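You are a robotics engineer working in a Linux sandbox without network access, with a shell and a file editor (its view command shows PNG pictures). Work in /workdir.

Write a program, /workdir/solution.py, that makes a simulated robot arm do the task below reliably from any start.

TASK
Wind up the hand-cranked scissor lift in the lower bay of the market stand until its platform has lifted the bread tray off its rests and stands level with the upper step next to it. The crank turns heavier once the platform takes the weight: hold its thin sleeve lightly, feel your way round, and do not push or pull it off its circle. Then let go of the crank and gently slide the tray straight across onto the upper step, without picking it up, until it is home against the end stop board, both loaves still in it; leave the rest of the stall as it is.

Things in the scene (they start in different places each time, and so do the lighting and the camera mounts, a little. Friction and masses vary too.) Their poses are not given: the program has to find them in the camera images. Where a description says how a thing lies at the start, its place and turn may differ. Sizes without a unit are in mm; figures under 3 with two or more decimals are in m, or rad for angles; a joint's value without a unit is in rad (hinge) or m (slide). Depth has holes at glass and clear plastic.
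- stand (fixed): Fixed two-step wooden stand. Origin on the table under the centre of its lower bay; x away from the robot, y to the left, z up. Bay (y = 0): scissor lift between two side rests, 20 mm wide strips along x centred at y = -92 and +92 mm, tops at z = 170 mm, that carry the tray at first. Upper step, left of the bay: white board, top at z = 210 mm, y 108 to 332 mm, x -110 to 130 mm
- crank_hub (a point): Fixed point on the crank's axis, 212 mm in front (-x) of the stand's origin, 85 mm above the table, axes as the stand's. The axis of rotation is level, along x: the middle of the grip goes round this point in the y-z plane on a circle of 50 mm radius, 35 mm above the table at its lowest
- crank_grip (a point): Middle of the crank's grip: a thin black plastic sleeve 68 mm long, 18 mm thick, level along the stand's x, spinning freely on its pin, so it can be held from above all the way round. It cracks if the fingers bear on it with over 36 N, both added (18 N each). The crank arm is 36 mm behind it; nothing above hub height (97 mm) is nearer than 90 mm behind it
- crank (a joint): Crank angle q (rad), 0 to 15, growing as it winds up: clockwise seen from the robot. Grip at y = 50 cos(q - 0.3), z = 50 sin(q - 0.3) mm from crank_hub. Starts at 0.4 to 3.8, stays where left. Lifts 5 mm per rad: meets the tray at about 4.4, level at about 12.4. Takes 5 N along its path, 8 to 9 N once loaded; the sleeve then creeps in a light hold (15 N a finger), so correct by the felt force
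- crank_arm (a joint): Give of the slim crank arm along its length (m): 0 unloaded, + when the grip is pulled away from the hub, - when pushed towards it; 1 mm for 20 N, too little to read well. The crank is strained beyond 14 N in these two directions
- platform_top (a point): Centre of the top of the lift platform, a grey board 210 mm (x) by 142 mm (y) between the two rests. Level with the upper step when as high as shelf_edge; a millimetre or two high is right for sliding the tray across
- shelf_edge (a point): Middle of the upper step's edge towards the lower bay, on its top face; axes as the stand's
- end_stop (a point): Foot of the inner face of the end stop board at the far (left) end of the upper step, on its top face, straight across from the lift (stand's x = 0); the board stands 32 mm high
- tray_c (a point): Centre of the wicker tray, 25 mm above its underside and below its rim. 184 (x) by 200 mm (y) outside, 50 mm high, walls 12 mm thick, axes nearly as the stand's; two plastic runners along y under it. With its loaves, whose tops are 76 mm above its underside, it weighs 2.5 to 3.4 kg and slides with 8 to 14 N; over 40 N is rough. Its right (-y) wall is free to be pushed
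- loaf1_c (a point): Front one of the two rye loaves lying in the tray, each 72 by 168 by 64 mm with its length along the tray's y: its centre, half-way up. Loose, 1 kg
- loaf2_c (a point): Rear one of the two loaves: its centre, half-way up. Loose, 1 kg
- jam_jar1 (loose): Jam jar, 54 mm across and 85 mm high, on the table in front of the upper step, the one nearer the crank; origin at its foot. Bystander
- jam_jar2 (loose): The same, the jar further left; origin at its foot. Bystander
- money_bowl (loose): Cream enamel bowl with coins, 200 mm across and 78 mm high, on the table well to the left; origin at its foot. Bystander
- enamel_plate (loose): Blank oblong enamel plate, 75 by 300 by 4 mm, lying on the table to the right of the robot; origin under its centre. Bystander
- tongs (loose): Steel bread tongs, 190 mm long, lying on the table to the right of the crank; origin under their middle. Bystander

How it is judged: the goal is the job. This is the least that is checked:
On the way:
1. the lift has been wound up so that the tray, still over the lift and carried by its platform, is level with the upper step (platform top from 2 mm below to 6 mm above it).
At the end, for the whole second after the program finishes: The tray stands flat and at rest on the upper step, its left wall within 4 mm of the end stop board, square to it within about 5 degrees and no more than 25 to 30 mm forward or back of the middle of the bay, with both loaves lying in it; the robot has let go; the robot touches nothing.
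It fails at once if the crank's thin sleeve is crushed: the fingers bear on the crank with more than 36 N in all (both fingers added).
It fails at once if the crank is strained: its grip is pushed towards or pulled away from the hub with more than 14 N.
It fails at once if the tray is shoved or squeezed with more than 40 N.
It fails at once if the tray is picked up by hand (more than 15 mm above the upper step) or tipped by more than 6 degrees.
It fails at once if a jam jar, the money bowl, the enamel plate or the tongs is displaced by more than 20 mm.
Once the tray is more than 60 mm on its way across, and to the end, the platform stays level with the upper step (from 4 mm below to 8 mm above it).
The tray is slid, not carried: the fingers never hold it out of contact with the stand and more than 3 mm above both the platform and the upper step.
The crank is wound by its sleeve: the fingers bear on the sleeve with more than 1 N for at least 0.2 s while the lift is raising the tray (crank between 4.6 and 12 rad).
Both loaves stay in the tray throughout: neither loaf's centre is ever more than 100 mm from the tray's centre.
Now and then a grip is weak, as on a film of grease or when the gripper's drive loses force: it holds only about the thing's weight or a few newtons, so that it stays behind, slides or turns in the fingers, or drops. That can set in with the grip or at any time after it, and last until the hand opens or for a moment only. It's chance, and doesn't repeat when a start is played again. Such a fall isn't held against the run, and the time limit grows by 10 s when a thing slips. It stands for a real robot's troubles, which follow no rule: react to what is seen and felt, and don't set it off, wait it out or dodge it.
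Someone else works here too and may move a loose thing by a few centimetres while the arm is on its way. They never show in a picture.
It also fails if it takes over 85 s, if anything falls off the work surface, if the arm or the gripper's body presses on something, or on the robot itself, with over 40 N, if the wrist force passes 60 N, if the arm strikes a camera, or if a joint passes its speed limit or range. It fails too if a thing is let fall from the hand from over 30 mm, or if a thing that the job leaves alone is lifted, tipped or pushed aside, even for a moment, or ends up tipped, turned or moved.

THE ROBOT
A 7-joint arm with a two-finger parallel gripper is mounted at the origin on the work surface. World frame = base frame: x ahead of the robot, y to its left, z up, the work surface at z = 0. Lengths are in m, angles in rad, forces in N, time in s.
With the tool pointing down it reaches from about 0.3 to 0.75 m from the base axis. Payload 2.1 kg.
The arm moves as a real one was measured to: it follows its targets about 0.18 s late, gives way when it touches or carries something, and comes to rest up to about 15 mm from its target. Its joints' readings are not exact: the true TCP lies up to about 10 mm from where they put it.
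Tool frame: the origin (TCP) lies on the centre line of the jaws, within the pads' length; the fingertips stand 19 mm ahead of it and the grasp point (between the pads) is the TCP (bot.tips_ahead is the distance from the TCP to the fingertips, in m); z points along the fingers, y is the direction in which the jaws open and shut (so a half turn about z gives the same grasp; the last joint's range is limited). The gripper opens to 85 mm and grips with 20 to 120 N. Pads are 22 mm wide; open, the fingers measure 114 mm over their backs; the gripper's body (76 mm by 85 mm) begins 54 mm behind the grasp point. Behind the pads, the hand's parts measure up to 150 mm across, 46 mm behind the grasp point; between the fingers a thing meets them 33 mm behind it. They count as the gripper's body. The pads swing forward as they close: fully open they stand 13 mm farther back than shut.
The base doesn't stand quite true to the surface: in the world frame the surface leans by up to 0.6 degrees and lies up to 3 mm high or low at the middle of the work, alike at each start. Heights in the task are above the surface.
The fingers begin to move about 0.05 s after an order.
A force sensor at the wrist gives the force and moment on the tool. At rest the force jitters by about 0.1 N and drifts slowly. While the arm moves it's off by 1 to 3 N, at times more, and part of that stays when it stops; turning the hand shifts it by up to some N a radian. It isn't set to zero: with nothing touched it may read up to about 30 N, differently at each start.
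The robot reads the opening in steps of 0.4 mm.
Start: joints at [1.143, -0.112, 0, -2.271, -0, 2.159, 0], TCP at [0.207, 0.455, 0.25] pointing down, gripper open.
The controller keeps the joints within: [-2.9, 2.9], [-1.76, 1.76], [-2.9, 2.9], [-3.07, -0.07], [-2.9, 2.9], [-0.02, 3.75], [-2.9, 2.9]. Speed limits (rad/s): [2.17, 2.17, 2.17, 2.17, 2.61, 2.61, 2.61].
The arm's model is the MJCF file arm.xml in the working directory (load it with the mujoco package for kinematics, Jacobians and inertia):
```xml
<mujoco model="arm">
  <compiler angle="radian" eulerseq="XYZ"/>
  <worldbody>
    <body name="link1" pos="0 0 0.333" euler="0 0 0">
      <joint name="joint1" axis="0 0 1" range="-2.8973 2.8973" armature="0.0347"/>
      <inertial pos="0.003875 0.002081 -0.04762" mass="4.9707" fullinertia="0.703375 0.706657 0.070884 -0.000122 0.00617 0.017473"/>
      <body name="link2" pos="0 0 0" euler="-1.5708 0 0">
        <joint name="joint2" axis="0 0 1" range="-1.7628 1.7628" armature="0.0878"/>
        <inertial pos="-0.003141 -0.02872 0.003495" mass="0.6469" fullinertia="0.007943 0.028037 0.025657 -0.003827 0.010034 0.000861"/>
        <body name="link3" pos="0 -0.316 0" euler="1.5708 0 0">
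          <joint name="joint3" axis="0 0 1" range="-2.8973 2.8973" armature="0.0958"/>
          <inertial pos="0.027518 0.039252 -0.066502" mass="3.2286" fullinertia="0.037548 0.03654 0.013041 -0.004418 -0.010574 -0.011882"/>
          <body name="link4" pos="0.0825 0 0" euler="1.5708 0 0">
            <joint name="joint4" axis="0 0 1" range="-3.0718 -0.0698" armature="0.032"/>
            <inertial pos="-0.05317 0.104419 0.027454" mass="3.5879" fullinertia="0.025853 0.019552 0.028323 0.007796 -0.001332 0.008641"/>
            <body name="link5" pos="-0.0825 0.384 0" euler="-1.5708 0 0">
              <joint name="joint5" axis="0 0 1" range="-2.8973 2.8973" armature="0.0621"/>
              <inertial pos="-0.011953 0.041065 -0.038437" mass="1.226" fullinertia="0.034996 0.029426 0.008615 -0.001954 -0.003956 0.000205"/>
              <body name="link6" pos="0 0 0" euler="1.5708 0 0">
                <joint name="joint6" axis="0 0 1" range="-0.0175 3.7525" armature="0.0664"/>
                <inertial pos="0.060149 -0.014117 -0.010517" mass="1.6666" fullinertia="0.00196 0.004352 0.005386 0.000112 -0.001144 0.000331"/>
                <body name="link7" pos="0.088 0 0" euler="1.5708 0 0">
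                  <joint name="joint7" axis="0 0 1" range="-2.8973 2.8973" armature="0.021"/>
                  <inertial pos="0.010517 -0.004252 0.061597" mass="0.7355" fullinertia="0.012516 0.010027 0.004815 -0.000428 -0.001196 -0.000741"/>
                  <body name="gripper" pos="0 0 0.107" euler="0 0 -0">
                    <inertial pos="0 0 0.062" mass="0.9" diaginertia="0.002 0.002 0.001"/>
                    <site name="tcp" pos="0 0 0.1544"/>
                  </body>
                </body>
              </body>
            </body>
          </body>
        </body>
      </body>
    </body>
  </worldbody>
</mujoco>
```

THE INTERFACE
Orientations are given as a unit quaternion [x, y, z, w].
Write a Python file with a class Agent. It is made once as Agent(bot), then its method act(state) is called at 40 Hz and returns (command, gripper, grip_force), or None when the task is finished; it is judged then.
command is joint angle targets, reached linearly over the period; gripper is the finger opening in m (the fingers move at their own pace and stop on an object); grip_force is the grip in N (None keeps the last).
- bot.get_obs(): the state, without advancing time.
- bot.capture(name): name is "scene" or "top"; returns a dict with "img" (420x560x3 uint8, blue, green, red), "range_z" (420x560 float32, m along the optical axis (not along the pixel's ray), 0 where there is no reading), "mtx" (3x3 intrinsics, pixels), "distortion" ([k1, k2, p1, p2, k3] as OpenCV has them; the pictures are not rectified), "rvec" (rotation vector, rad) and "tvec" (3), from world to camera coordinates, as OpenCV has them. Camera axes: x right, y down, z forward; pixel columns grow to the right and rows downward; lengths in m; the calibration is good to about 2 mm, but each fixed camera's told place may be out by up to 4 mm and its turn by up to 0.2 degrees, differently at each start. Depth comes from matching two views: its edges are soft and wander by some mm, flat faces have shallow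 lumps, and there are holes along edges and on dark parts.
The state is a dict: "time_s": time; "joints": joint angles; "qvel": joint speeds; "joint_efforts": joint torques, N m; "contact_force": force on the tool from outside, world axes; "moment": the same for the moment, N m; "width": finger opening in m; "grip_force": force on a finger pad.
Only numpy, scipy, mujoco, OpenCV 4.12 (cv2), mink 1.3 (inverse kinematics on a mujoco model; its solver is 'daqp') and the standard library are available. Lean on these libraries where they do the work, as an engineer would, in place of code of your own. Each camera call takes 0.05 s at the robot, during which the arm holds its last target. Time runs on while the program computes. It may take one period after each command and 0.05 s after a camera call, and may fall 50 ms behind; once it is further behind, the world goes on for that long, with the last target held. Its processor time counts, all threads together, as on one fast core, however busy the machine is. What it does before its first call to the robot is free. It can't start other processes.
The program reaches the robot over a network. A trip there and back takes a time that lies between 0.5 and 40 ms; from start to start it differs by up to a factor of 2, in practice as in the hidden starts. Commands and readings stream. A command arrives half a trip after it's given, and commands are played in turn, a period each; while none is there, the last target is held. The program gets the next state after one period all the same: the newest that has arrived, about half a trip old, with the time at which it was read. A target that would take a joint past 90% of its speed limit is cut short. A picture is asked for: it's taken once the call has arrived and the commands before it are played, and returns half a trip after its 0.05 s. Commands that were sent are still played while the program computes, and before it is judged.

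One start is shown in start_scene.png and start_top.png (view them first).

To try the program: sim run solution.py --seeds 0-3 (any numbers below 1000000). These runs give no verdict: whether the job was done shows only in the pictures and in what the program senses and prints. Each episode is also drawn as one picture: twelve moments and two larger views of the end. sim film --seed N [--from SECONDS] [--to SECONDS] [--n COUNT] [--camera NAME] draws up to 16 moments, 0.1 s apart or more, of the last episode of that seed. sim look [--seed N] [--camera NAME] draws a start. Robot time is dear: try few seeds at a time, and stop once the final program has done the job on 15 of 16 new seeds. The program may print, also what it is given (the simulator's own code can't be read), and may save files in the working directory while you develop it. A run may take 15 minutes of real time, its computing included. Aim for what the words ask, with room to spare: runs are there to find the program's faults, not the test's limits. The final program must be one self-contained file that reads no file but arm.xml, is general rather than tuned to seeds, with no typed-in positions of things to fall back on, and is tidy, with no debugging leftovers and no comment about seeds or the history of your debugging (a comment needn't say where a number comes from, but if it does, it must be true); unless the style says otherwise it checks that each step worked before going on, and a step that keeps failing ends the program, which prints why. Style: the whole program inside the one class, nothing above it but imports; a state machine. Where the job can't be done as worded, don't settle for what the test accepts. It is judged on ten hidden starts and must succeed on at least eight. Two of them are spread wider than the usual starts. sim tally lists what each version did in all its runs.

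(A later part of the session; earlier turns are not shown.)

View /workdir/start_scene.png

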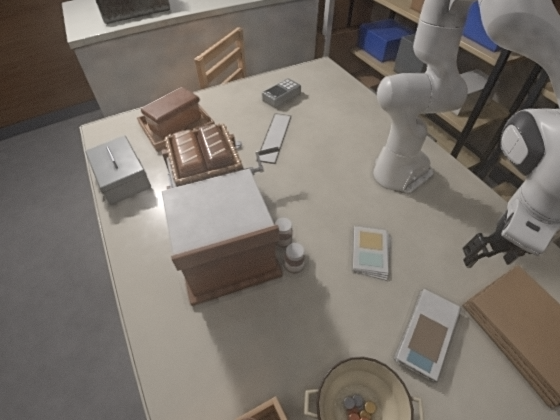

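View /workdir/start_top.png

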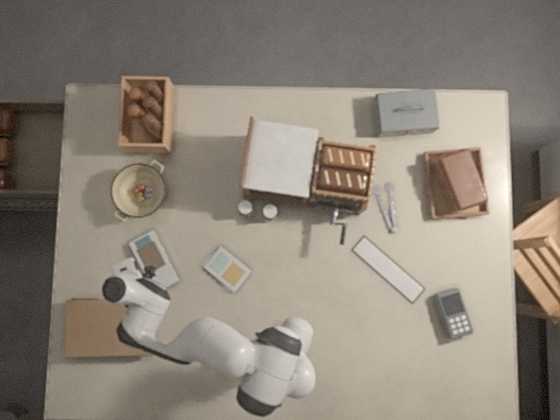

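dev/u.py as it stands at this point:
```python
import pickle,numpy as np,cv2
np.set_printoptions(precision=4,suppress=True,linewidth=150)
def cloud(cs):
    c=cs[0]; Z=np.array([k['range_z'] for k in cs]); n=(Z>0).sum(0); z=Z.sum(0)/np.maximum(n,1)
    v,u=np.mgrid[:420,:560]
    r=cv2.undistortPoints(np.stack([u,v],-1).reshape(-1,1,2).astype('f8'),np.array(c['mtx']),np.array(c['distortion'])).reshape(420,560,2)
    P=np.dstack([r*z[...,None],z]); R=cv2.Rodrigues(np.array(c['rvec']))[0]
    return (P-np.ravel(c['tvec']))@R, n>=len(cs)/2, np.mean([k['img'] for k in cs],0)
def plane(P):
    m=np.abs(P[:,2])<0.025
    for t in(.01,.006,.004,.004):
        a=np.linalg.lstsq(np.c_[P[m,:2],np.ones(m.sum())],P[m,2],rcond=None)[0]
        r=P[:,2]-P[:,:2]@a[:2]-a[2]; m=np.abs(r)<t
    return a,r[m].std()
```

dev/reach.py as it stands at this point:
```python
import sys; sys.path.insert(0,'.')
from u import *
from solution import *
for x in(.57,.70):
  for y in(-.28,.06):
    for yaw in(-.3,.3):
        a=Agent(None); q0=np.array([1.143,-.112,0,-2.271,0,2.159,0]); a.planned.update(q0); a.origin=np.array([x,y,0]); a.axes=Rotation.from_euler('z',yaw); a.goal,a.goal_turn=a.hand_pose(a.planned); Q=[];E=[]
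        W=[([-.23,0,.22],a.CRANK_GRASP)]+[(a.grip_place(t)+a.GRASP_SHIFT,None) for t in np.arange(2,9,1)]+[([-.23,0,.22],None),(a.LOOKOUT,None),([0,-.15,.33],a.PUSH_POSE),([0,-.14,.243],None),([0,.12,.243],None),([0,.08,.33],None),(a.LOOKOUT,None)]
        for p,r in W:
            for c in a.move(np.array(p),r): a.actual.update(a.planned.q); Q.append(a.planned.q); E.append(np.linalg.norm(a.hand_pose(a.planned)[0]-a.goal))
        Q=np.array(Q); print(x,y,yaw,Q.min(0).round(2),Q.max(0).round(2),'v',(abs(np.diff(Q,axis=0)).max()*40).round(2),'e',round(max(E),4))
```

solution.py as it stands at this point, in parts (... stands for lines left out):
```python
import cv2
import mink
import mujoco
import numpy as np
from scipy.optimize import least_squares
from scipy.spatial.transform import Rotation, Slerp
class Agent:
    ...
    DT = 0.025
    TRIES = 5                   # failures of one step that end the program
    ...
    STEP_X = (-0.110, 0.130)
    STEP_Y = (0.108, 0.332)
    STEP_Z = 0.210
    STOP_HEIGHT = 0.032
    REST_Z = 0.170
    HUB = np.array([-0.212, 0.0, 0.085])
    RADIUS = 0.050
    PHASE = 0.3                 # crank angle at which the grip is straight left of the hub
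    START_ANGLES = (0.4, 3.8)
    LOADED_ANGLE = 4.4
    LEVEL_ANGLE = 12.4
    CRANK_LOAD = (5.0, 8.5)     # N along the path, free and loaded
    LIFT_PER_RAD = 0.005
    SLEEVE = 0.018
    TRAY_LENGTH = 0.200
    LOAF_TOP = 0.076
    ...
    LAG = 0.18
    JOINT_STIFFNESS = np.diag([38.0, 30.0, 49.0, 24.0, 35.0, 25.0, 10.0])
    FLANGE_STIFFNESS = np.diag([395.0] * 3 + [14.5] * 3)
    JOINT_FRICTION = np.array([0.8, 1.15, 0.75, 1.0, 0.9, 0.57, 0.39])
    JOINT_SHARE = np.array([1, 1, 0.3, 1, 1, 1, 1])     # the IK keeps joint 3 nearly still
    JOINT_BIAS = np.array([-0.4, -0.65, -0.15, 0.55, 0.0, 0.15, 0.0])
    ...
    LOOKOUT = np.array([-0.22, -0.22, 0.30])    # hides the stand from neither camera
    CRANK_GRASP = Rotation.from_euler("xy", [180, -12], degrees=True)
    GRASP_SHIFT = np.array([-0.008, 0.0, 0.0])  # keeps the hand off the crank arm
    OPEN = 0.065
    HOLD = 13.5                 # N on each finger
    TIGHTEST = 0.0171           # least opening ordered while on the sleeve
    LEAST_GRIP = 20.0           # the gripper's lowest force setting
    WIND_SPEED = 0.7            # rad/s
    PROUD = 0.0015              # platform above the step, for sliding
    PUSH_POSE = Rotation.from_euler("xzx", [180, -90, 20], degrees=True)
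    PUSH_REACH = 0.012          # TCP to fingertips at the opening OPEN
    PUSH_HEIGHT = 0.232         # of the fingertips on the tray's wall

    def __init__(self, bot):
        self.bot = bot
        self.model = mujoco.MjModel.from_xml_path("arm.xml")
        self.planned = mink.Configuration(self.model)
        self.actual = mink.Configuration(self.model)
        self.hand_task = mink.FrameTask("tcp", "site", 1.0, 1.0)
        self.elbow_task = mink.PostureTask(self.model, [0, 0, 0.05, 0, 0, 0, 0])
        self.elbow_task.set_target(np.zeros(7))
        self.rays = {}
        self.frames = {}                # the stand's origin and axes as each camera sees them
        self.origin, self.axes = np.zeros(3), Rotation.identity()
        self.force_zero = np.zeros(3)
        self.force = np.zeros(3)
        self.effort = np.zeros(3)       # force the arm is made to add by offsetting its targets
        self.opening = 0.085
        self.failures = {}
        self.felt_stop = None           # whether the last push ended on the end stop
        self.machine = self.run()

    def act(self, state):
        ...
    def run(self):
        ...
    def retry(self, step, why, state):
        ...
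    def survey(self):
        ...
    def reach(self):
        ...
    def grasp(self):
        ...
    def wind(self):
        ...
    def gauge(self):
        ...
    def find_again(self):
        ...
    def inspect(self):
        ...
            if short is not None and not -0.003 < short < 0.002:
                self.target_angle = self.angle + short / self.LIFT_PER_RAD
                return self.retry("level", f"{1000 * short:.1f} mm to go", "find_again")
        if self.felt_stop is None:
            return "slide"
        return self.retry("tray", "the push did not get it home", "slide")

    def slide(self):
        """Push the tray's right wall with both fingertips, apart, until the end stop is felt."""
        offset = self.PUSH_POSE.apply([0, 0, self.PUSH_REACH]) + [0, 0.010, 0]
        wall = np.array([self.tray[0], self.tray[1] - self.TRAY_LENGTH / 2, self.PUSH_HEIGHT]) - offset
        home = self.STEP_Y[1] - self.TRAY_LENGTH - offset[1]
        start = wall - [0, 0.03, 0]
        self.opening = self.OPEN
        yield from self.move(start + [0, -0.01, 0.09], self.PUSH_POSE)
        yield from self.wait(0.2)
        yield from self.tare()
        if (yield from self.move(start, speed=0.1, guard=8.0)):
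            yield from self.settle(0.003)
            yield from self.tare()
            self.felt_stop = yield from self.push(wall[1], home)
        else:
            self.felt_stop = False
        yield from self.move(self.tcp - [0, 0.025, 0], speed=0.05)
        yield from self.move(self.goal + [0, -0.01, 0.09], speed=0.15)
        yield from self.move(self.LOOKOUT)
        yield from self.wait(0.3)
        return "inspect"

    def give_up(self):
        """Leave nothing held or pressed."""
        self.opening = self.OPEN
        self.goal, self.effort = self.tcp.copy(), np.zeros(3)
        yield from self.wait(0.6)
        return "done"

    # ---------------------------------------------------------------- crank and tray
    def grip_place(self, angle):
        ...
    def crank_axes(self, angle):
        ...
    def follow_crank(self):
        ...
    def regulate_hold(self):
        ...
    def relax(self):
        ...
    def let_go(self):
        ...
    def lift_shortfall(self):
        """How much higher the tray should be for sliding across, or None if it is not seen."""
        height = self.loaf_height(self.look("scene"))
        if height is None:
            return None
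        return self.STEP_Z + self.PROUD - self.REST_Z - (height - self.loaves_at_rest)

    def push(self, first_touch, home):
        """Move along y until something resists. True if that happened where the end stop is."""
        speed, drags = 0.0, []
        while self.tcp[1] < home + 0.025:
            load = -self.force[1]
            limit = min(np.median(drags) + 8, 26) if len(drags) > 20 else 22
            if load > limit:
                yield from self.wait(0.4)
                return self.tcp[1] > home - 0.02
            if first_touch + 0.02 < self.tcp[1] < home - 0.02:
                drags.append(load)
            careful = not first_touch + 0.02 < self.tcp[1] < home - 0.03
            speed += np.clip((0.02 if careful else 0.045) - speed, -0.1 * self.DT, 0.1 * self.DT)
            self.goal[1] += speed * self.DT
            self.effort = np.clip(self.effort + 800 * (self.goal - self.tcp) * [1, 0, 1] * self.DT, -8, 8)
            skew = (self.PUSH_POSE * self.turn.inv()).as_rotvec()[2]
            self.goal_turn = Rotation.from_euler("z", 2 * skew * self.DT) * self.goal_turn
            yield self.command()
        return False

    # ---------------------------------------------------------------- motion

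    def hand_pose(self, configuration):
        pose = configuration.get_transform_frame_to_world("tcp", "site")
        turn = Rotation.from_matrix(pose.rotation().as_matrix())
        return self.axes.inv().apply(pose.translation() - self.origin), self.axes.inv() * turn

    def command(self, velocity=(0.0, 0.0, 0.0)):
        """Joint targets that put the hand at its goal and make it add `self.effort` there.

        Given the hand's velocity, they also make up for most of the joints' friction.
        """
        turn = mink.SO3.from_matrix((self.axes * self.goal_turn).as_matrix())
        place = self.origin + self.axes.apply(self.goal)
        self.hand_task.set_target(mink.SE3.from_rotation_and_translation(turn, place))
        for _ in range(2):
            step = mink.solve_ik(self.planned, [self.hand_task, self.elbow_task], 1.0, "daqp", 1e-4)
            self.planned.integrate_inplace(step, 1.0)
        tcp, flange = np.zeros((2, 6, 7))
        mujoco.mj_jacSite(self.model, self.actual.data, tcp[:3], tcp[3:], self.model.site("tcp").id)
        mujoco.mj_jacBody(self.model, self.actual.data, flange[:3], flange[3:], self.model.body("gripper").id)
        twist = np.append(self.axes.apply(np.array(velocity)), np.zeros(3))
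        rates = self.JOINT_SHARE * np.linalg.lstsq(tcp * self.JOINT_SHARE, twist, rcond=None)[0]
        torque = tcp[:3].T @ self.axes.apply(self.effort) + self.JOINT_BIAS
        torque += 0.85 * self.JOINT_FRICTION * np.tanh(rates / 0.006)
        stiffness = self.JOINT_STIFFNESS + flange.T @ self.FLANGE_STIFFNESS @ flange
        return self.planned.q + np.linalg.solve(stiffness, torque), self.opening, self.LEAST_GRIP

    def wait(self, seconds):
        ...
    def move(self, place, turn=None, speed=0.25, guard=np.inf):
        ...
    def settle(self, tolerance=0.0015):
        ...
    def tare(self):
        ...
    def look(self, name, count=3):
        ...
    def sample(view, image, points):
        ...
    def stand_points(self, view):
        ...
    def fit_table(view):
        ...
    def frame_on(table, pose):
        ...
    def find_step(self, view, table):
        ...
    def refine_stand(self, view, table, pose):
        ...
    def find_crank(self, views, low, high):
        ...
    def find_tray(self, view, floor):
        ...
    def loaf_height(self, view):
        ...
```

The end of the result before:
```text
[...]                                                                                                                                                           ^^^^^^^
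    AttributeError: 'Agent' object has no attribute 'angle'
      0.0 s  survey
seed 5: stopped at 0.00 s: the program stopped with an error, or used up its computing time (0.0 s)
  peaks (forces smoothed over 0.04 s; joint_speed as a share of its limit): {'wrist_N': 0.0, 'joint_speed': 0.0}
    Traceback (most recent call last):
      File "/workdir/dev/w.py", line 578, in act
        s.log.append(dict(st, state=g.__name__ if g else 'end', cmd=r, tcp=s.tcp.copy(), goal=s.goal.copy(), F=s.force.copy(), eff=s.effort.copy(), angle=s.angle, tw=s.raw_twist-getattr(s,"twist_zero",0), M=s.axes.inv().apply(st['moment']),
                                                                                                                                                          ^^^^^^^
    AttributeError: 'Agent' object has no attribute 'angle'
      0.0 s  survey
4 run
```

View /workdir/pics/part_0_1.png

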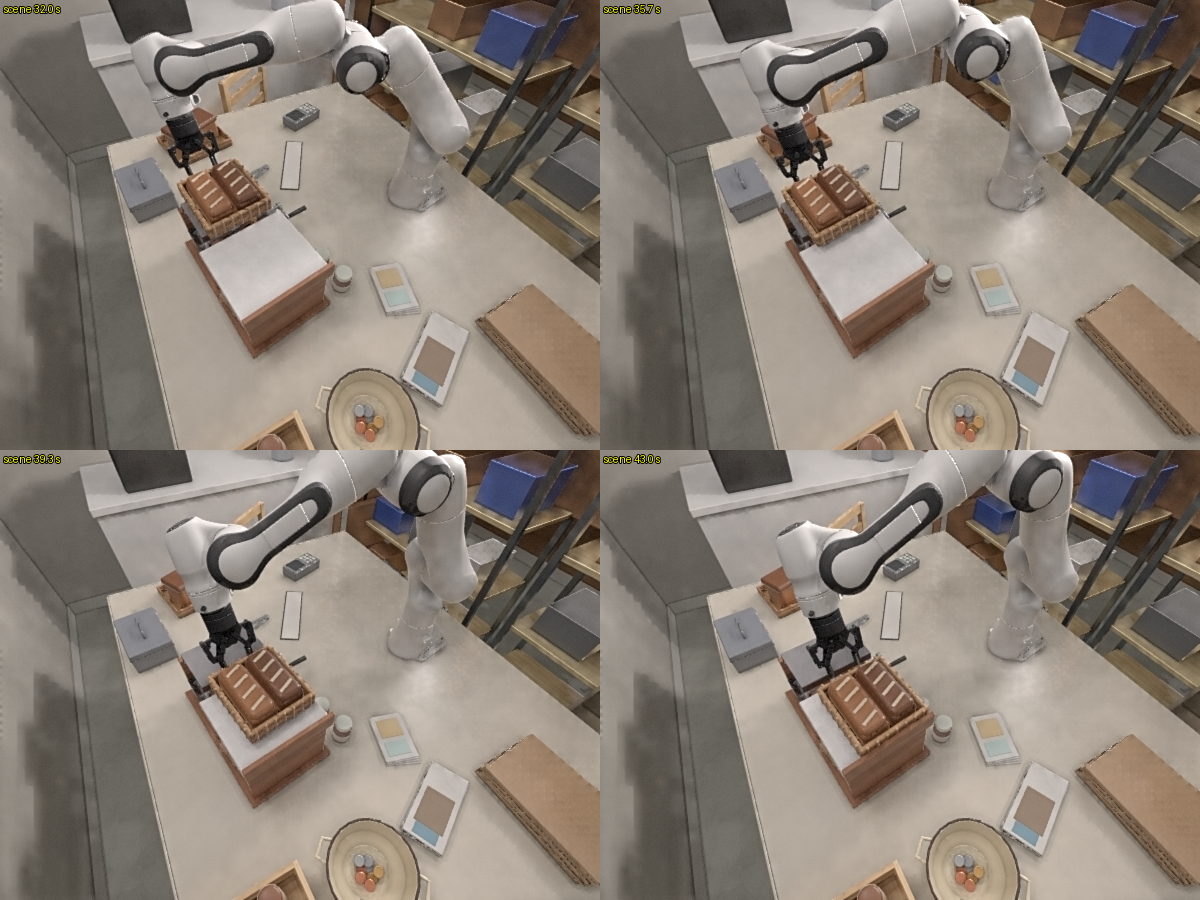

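```bash
cd /workdir; python - <<'E'
s=open('solution.py').read()
def R(a,b):
    global s
    assert s.count(a)==1,a
    s=s.replace(a,b)
def B(a,b,new):
    global s
    i=s.index(a); j=s.index(b,i); s=s[:i]+new+s[j:]
B('    PUSH_POSE =','\n    def __init__','''    PUSH_POSE = Rotation.from_euler("xzx", [180, -90, 13], degrees=True)
    PUSH_HEIGHT = 0.237         # of the fingertips on the tray's wall
    PUSH_SPREAD = 0.024         # most that the two fingertips may differ in height
''')
R('''        self.rays = {}
''','''        self.ik_limits = [mink.ConfigurationLimit(self.model),
                          mink.VelocityLimit(self.model, {f"joint{i}": 0.02 for i in range(1, 8)})]
        self.rays = {}
''')
B('    def slide(self):','    def give_up','''    def slide(self):
        """Push the tray's right wall with both fingertips, apart, until the end stop is felt."""
        wall = np.array([self.tray[0], self.tray[1] - self.TRAY_LENGTH / 2, self.PUSH_HEIGHT])
        standoff = np.array([0, 0.025, 0])
        plan = self.plan_push(wall - standoff)
        if plan is None:
            print("Giving up: the tray's right wall is out of reach.")
            return "give_up"
        turn, self.opening, tips = plan
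        start = wall - standoff - tips
        yield from self.move(start + [-0.07, -0.02, 0.05], turn)
        yield from self.wait(0.2)
        yield from self.tare()
        self.felt_stop = False
        if (yield from self.move(start, speed=0.1, guard=8.0)):
            yield from self.settle(0.003)
            yield from self.tare()
            self.felt_stop = yield from self.push(wall[1] - tips[1], self.STEP_Y[1] - self.TRAY_LENGTH - tips[1])
        yield from self.move(self.tcp - standoff, speed=0.05)
        yield from self.move(self.goal + [-0.07, -0.02, 0.06], speed=0.15)
        yield from self.move(self.LOOKOUT)
        yield from self.wait(0.3)
        return "inspect"

''')
R('''    def push(self, first''','''    def plan_push(self, place):
        """The most upright hand that gets its fingertips to `place` with the elbow still bent.

        Returns its turn, its opening and the way from the TCP to the fingertips' leading
        edges, or None. A leaning hand opens less, so that both fingertips meet the wall.
        """
        trial = mink.Configuration(self.model)
        for lean in np.radians([0, 8, 16, 22, 28, 34, 40]):
            turn = Rotation.from_euler("y", -lean) * self.PUSH_POSE
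            opening = min(self.OPEN, self.PUSH_SPREAD / max(np.sin(lean), 0.1) - 0.008)
            ahead = self.bot.tips_ahead - 0.013 * (opening / 0.085) ** 2
            tips = turn.apply([0, 0, ahead]) + [0, 0.011, 0]
            trial.update(self.planned.q)
            self.solve(trial, place - tips, turn, 25, self.ik_limits[:1], damping=0.02)
            if np.linalg.norm(self.hand_pose(trial)[0] + tips - place) < 0.002 and trial.q[3] < -0.95:
                return turn, opening, tips
        return None

    def push(self, first''')
R('''        speed, drags = 0.0, []
''','''        speed, drags, square = 0.0, [], self.goal_turn
''')
R('(self.PUSH_POSE * self.turn.inv())','(square * self.turn.inv())')
B('        turn = mink.SO3','        tcp, flange','''        self.solve(self.planned, self.goal, self.goal_turn, 2, self.ik_limits)
''')
R('''    def command(self''','''    def solve(self, configuration, place, turn, steps, limits, damping=1e-4):
        """Move a configuration some inverse-kinematics steps towards a hand pose."""
        rotation = mink.SO3.from_matrix((self.axes * turn).as_matrix())
        self.hand_task.set_target(mink.SE3.from_rotation_and_translation(rotation, self.origin + self.axes.apply(place)))
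        for _ in range(steps):
            step = mink.solve_ik(configuration, [self.hand_task, self.elbow_task], 1.0, "daqp", damping, limits=limits)
            configuration.integrate_inplace(step, 1.0)

    def command(self''')
open('solution.py','w').write(s)
E
sed -i "s/angle=s.angle,/angle=getattr(s,'angle',0),/" dev/wrap.txt
cat > dev/reach.py <<'E'
import sys,time; sys.path.insert(0,'.')
from u import *
from solution import *
class B: tips_ahead=.019
for x,y,yaw in [(.635,-.12,0),(.636,-.205,.02),(.65,-.22,.15),(.66,-.25,.2),(.68,-.27,.25),(.68,-.27,-.25),(.68,.04,.25),(.68,.04,-.25),(.59,.04,.25),(.59,.04,-.25),(.59,-.27,.25),(.59,-.27,-.25)]:
        a=Agent(B); q0=np.array([1.143,-.112,0,-2.271,0,2.159,0]); a.planned.update(q0); a.origin=np.array([x,y,0]); a.axes=Rotation.from_euler('z',yaw); a.goal,a.goal_turn=a.hand_pose(a.planned); Q=[];E=[]
        def go(W):
          for p,r in W:
            for c in a.move(np.array(p),r): a.actual.update(a.planned.q); Q.append(a.planned.q); E.append(np.linalg.norm(a.hand_pose(a.planned)[0]-a.goal))
        go([([-.23,0,.22],a.CRANK_GRASP)]+[(a.grip_place(t)+a.GRASP_SHIFT,None) for t in np.arange(2,9,1)]+[([-.23,0,.22],None),(a.LOOKOUT,None)])
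        w=np.array([0,-.125,.237]); t0=time.process_time(); p=a.plan_push(w); t0=time.process_time()-t0
        if p is None: print(x,y,yaw,'none'); continue
        s=w-p[2]; go([(s+[-.07,-.02,.05],p[0]),(s,None),(s+[0,.26,0],None),(s+[-.07,.21,.06],None),(a.LOOKOUT,None)])
        Q=np.array(Q); print(x,y,yaw,'lean %.0f open %.0f t %.2f'%(np.degrees((p[0]*a.PUSH_POSE.inv()).magnitude()),p[1]*1e3,t0),Q.min(0).round(2),Q.max(0).round(2),'v',(abs(np.diff(Q,axis=0)).max()*40).round(2),'e',round(max(E),4))
E
python dev/reach.py
```

```text
0.635 -0.12 0 lean 0 open 65 t 0.00 [-0.76 -0.7  -0.   -2.88 -0.04  1.77 -0.86] [ 1.14  0.54  0.05 -1.37  0.69  3.09  1.38] v 1.59 e 0.0002
0.636 -0.205 0.02 lean 0 open 65 t 0.00 [-0.86 -0.76 -0.01 -2.9  -0.03  1.64 -1.05] [ 1.14  0.75  0.   -1.02  0.64  3.    1.24] v 1.6 e 0.0003
0.65 -0.22 0.15 lean 16 open 65 t 0.01 [-0.92 -0.75 -0.   -2.89 -0.02  1.8  -1.2 ] [ 1.14  0.68  0.   -1.19  0.57  2.91  0.88] v 1.5 e 0.0001
0.66 -0.25 0.2 lean 22 open 56 t 0.01 [-0.96 -0.74 -0.   -2.88 -0.02  1.74 -1.26] [ 1.14  0.77  0.   -1.06  0.54  2.84  0.67] v 1.48 e 0.0001
0.68 -0.27 0.25 lean 34 open 35 t 0.01 [-1.   -0.71 -0.   -2.86 -0.01  1.68 -1.28] [ 1.14  0.83  0.   -0.94  0.83  2.78  0.35] v 1.6 e 0.003
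0.68 -0.27 -0.25 lean 8 open 65 t 0.00 [-0.9  -0.65 -0.   -2.83 -0.05  1.87 -0.67] [ 1.14  0.71  0.   -1.13  0.29  3.01  1.4 ] v 1.49 e 0.0
0.68 0.04 0.25 lean 0 open 65 t 0.00 [-0.48 -0.5  -0.   -2.73 -0.02  1.71 -0.8 ] [ 1.14  0.69  0.   -1.13  0.51  3.05  1.38] v 1.57 e 0.0001
0.68 0.04 -0.25 lean 0 open 65 t 0.00 [-0.4  -0.53 -0.   -2.69 -0.59  1.99 -0.04] [ 1.14  0.52  0.02 -1.44  0.26  3.    1.88] v 1.3 e 0.0001
0.59 0.04 0.25 lean 0 open 65 t 0.00 [-0.56 -0.73 -0.01 -2.99 -0.03  1.83 -1.17] [ 1.14  0.35  0.12 -1.66  1.07  3.13  1.38] v 1.6 e 0.0044
0.59 0.04 -0.25 lean 0 open 65 t 0.00 [-0.5  -0.86 -0.   -2.97 -1.    1.91 -0.13] [ 1.14  0.24  0.02 -1.87  0.27  3.06  1.87] v 1.6 e 0.0007
0.59 -0.27 0.25 lean 16 open 65 t 0.01 [-1.02 -0.91 -0.   -2.97 -0.02  1.63 -1.5 ] [ 1.14  0.68  0.   -1.17  0.57  2.83  0.65] v 1.53 e 0.0001
0.59 -0.27 -0.25 lean 0 open 65 t 0.00 [-1.   -0.86 -0.   -2.96 -0.05  1.77 -0.83] [ 1.14  0.54  0.05 -1.36  0.67  3.09  1.39] v 1.58 e 0.0002
```

```bash
cd /workdir; sed -i "s|k=len(os.listdir('/workdir/logs')); print('log',k)|k=len(os.listdir('/workdir/logs')); open('/workdir/logs/%03d.pkl'%k,'wb'); print('log',k,s.origin.round(3),s.axes.as_rotvec()[2].round(2))|" dev/wrap.txt; cat solution.py dev/wrap.txt > dev/w.py; sim run dev/w.py --seeds 2-5 | grep -v 'drawn\|printed'; python dev/a4.py 3
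```

```text
seed 2: ran (49.13 s, 0.17 s of it while the program computed)
  peaks (forces smoothed over 0.04 s; joint_speed as a share of its limit): {'wrist_N': 16.62, 'joint_speed': 0.6}
      0.0 s  survey
      0.0 s  reach
      5.9 s  grasp
      9.3 s  wind
     26.6 s  gauge
     29.6 s  inspect
             tray 232 mm from the end stop, 2 mm off the middle, turned -0.8 degrees
     29.6 s  slide
     47.5 s  inspect
             tray 1 mm from the end stop, -2 mm off the middle, turned 0.3 degrees
    The tray is home.
    log 5 [ 0.62  -0.124 -0.005] -0.13
seed 3: ran (51.52 s, 0.17 s of it while the program computed)
  peaks (forces smoothed over 0.04 s; joint_speed as a share of its limit): {'wrist_N': 18.95, 'joint_speed': 0.61}
      0.0 s  survey
      0.0 s  reach
      6.4 s  grasp
      9.9 s  wind
     28.8 s  gauge
     31.7 s  inspect
             tray 236 mm from the end stop, -1 mm off the middle, turned 0.1 degrees
     31.7 s  slide
     49.9 s  inspect
             tray 1 mm from the end stop, -5 mm off the middle, turned 0.2 degrees
    The tray is home.
    log 6 [ 0.635 -0.205 -0.004] 0.02
seed 4: ran (47.67 s, 0.21 s of it while the program computed)
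  peaks (forces smoothed over 0.04 s; joint_speed as a share of its limit): {'wrist_N': 15.18, 'joint_speed': 0.6}
      0.0 s  survey
      0.0 s  reach
      6.2 s  grasp
      9.6 s  wind
     25.2 s  gauge
     28.2 s  inspect
             tray 232 mm from the end stop, 3 mm off the middle, turned -0.7 degrees
     28.2 s  slide
     46.0 s  inspect
             tray -2 mm from the end stop, -3 mm off the middle, turned 0.2 degrees
    The tray is home.
    log 3 [ 0.635 -0.124 -0.003] -0.12
seed 5: ran (48.13 s, 0.17 s of it while the program computed)
  peaks (forces smoothed over 0.04 s; joint_speed as a share of its limit): {'wrist_N': 17.97, 'joint_speed': 0.58}
      0.0 s  survey
      0.0 s  reach
      5.8 s  grasp
      9.0 s  wind
     25.1 s  gauge
     28.2 s  inspect
             tray 233 mm from the end stop, -2 mm off the middle, turned -0.4 degrees
     28.2 s  slide
     46.5 s  inspect
             tray -0 mm from the end stop, -14 mm off the middle, turned 0.0 degrees
    The tray is home.
    log 4 [ 0.644 -0.022 -0.003] -0.07
4 run
logs/003.pkl a 2.72-12.67 lever 263.3 rad 5.3 load 9.6 grip 11.8-14.6 open 17.29 c [-1.4 -5.7  0.9] [-5.7  0.6] [-0.6  5.3] push 6.3 15.1 yaw [-0.2  0.   0.1] end [  2.3 115.7 247.9] T 46
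logs/004.pkl a 2.28-12.67 lever 257.2 rad 4.2 load 9.9 grip 11.8-14.3 open 17.29 c [-1.1 -1.9  0.6] [-2.4 -1.6] [1.1 2.2] push 7.9 17.1 yaw [-0.1 -0.   0.1] end [ -4.8 117.  248.3] T 46
logs/005.pkl a 1.56-12.67 lever 252.8 rad 5.4 load 9.9 grip 11.8-14.8 open 17.34 c [-1.6 -7.   0.6] [-8.5 -2.2] [-4.6  1.6] push 7.4 16.3 yaw [-0.1  0.   0.1] end [  2.8 113.1 247.6] T 47
logs/006.pkl a 0.49-12.67 lever 259.2 rad 4.7 load 10.3 grip 11.7-15.1 open 17.23 c [-1.6 -8.  -0.4] [-11.   -0.4] [-6.7  5.6] push 9.3 18.4 yaw [-0.3  0.   0.1] end [ -1.  112.2 248.6] T 50
```

```bash
cd /workdir; cat > dev/v4.py <<'E'
import sys; sys.path.insert(0,'.')
from u import *
from solution import Agent
rows=[]
for k in (4,3):
    L,V,fr=pickle.load(open('logs/%03d.pkl'%k,'rb')); a=Agent(None); a.frames=fr; row=[]
    for t,v in [x for x in V if x[1]['name']=='top'][-2:]:
        o,A=fr['top']; X,Y=np.meshgrid(np.arange(.16,-.16,-.002),np.arange(.37,-.13,-.002),indexing='ij')
        W=o+np.dstack([X,Y,X*0+.26])@A.T; im=cv2.resize(a.sample(v,v['img'],W).astype('u1'),None,fx=3,fy=3,interpolation=2)
        T=a.find_tray(v,.21); print(T,a.dbg)
        for dx in(-.092,0,.092):
            for dy in(-.1,.1): cv2.drawMarker(im,(int((.37-T[1]-dy)*1500),int((.16-T[0]-dx)*1500)),(0,0,255),0,14)
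        cv2.line(im,(0,240),(750,240),(255,0,0)); row.append(im)
    rows.append(np.hstack(row))
cv2.imwrite('pics/h.png',np.vstack(rows))
E
python dev/v4.py
cat > dev/slip.txt <<'E'

Logged = Agent
class Agent(Logged):
    # emulates a greasy hold (fingers barely touching, grip reading unchanged) at two crank angles
    todo=[6.0,9.0]; on=False
    def act(s, st):
        if s.on: st=dict(st,grip_force=13.5)
        r=Logged.act(s,st)
        if r is None: return r
        if not s.on and s.todo and s.log[-1]['state']=='wind' and s.angle>s.todo[0]: s.on=True; s.todo=s.todo[1:]; print('SLIP at',st['time_s'])
        if s.on and r[1]>.03: s.on=False
        return (r[0],r[1]+.00072,r[2]) if s.on else r
E
cat solution.py dev/wrap.txt dev/slip.txt > dev/ws.py; sim run dev/ws.py --seeds 6 | grep -v 'drawn\|printed'; python dev/a4.py 7; python dev/pl.py 7 8 45
```

View /workdir/pics/h.png

View /workdir/pics/pl.png

```text
seed 6: ran (69.06 s, 0.21 s of it while the program computed)
  peaks (forces smoothed over 0.04 s; joint_speed as a share of its limit): {'wrist_N': 14.89, 'joint_speed': 0.6}
      0.0 s  survey
      0.0 s  reach
      5.5 s  grasp
      9.0 s  wind
    SLIP at 14.3667
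             crank: the sleeve is slipping
     14.8 s  find_again
     17.5 s  reach
     22.4 s  grasp
     25.6 s  wind
    SLIP at 30.2417
             crank: the sleeve is slipping
     30.7 s  find_again
     33.0 s  reach
     36.7 s  grasp
     40.0 s  wind
     46.5 s  gauge
     49.5 s  inspect
             tray 232 mm from the end stop, 7 mm off the middle, turned 1.1 degrees
     49.6 s  slide
     67.4 s  inspect
             tray -0 mm from the end stop, -1 mm off the middle, turned 0.4 degrees
    The tray is home.
    log 7 [ 0.647 -0.129 -0.003] -0.04
1 run
logs/007.pkl a 2.49-12.67 lever 258.6 rad 4.1 load 10.2 grip 11.9-15.2 open 17.24 c [-1.3 -5.8  2.6] [-5.9  0.5] [-0.8  5.9] push 6.1 15.0 yaw [-0.2 -0.   0.2] end [  7.5 115.1 248.8] T 67
Traceback (most recent call last):
  File "/workdir/dev/v4.py", line 9, in <module>
    W=o+np.dstack([X,Y,X*0+.26])@A.T; im=cv2.resize(a.sample(v,v['img'],W).astype('u1'),None,fx=3,fy=3,interpolation=2)
                                                    ~~~~~~~~^^^^^^^^^^^^^^
  File "/workdir/solution.py", line 476, in sample
    values = cv2.remap(image, pixels.astype(np.float32), None, cv2.INTER_LINEAR)
cv2.error: OpenCV(4.12.0) /io/opencv/modules/imgproc/src/imgwarp.cpp:1713: error: (-215:Assertion failed) dst.cols < SHRT_MAX && dst.rows < SHRT_MAX && src.cols < SHRT_MAX && src.rows < SHRT_MAX in function 'remap'
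```

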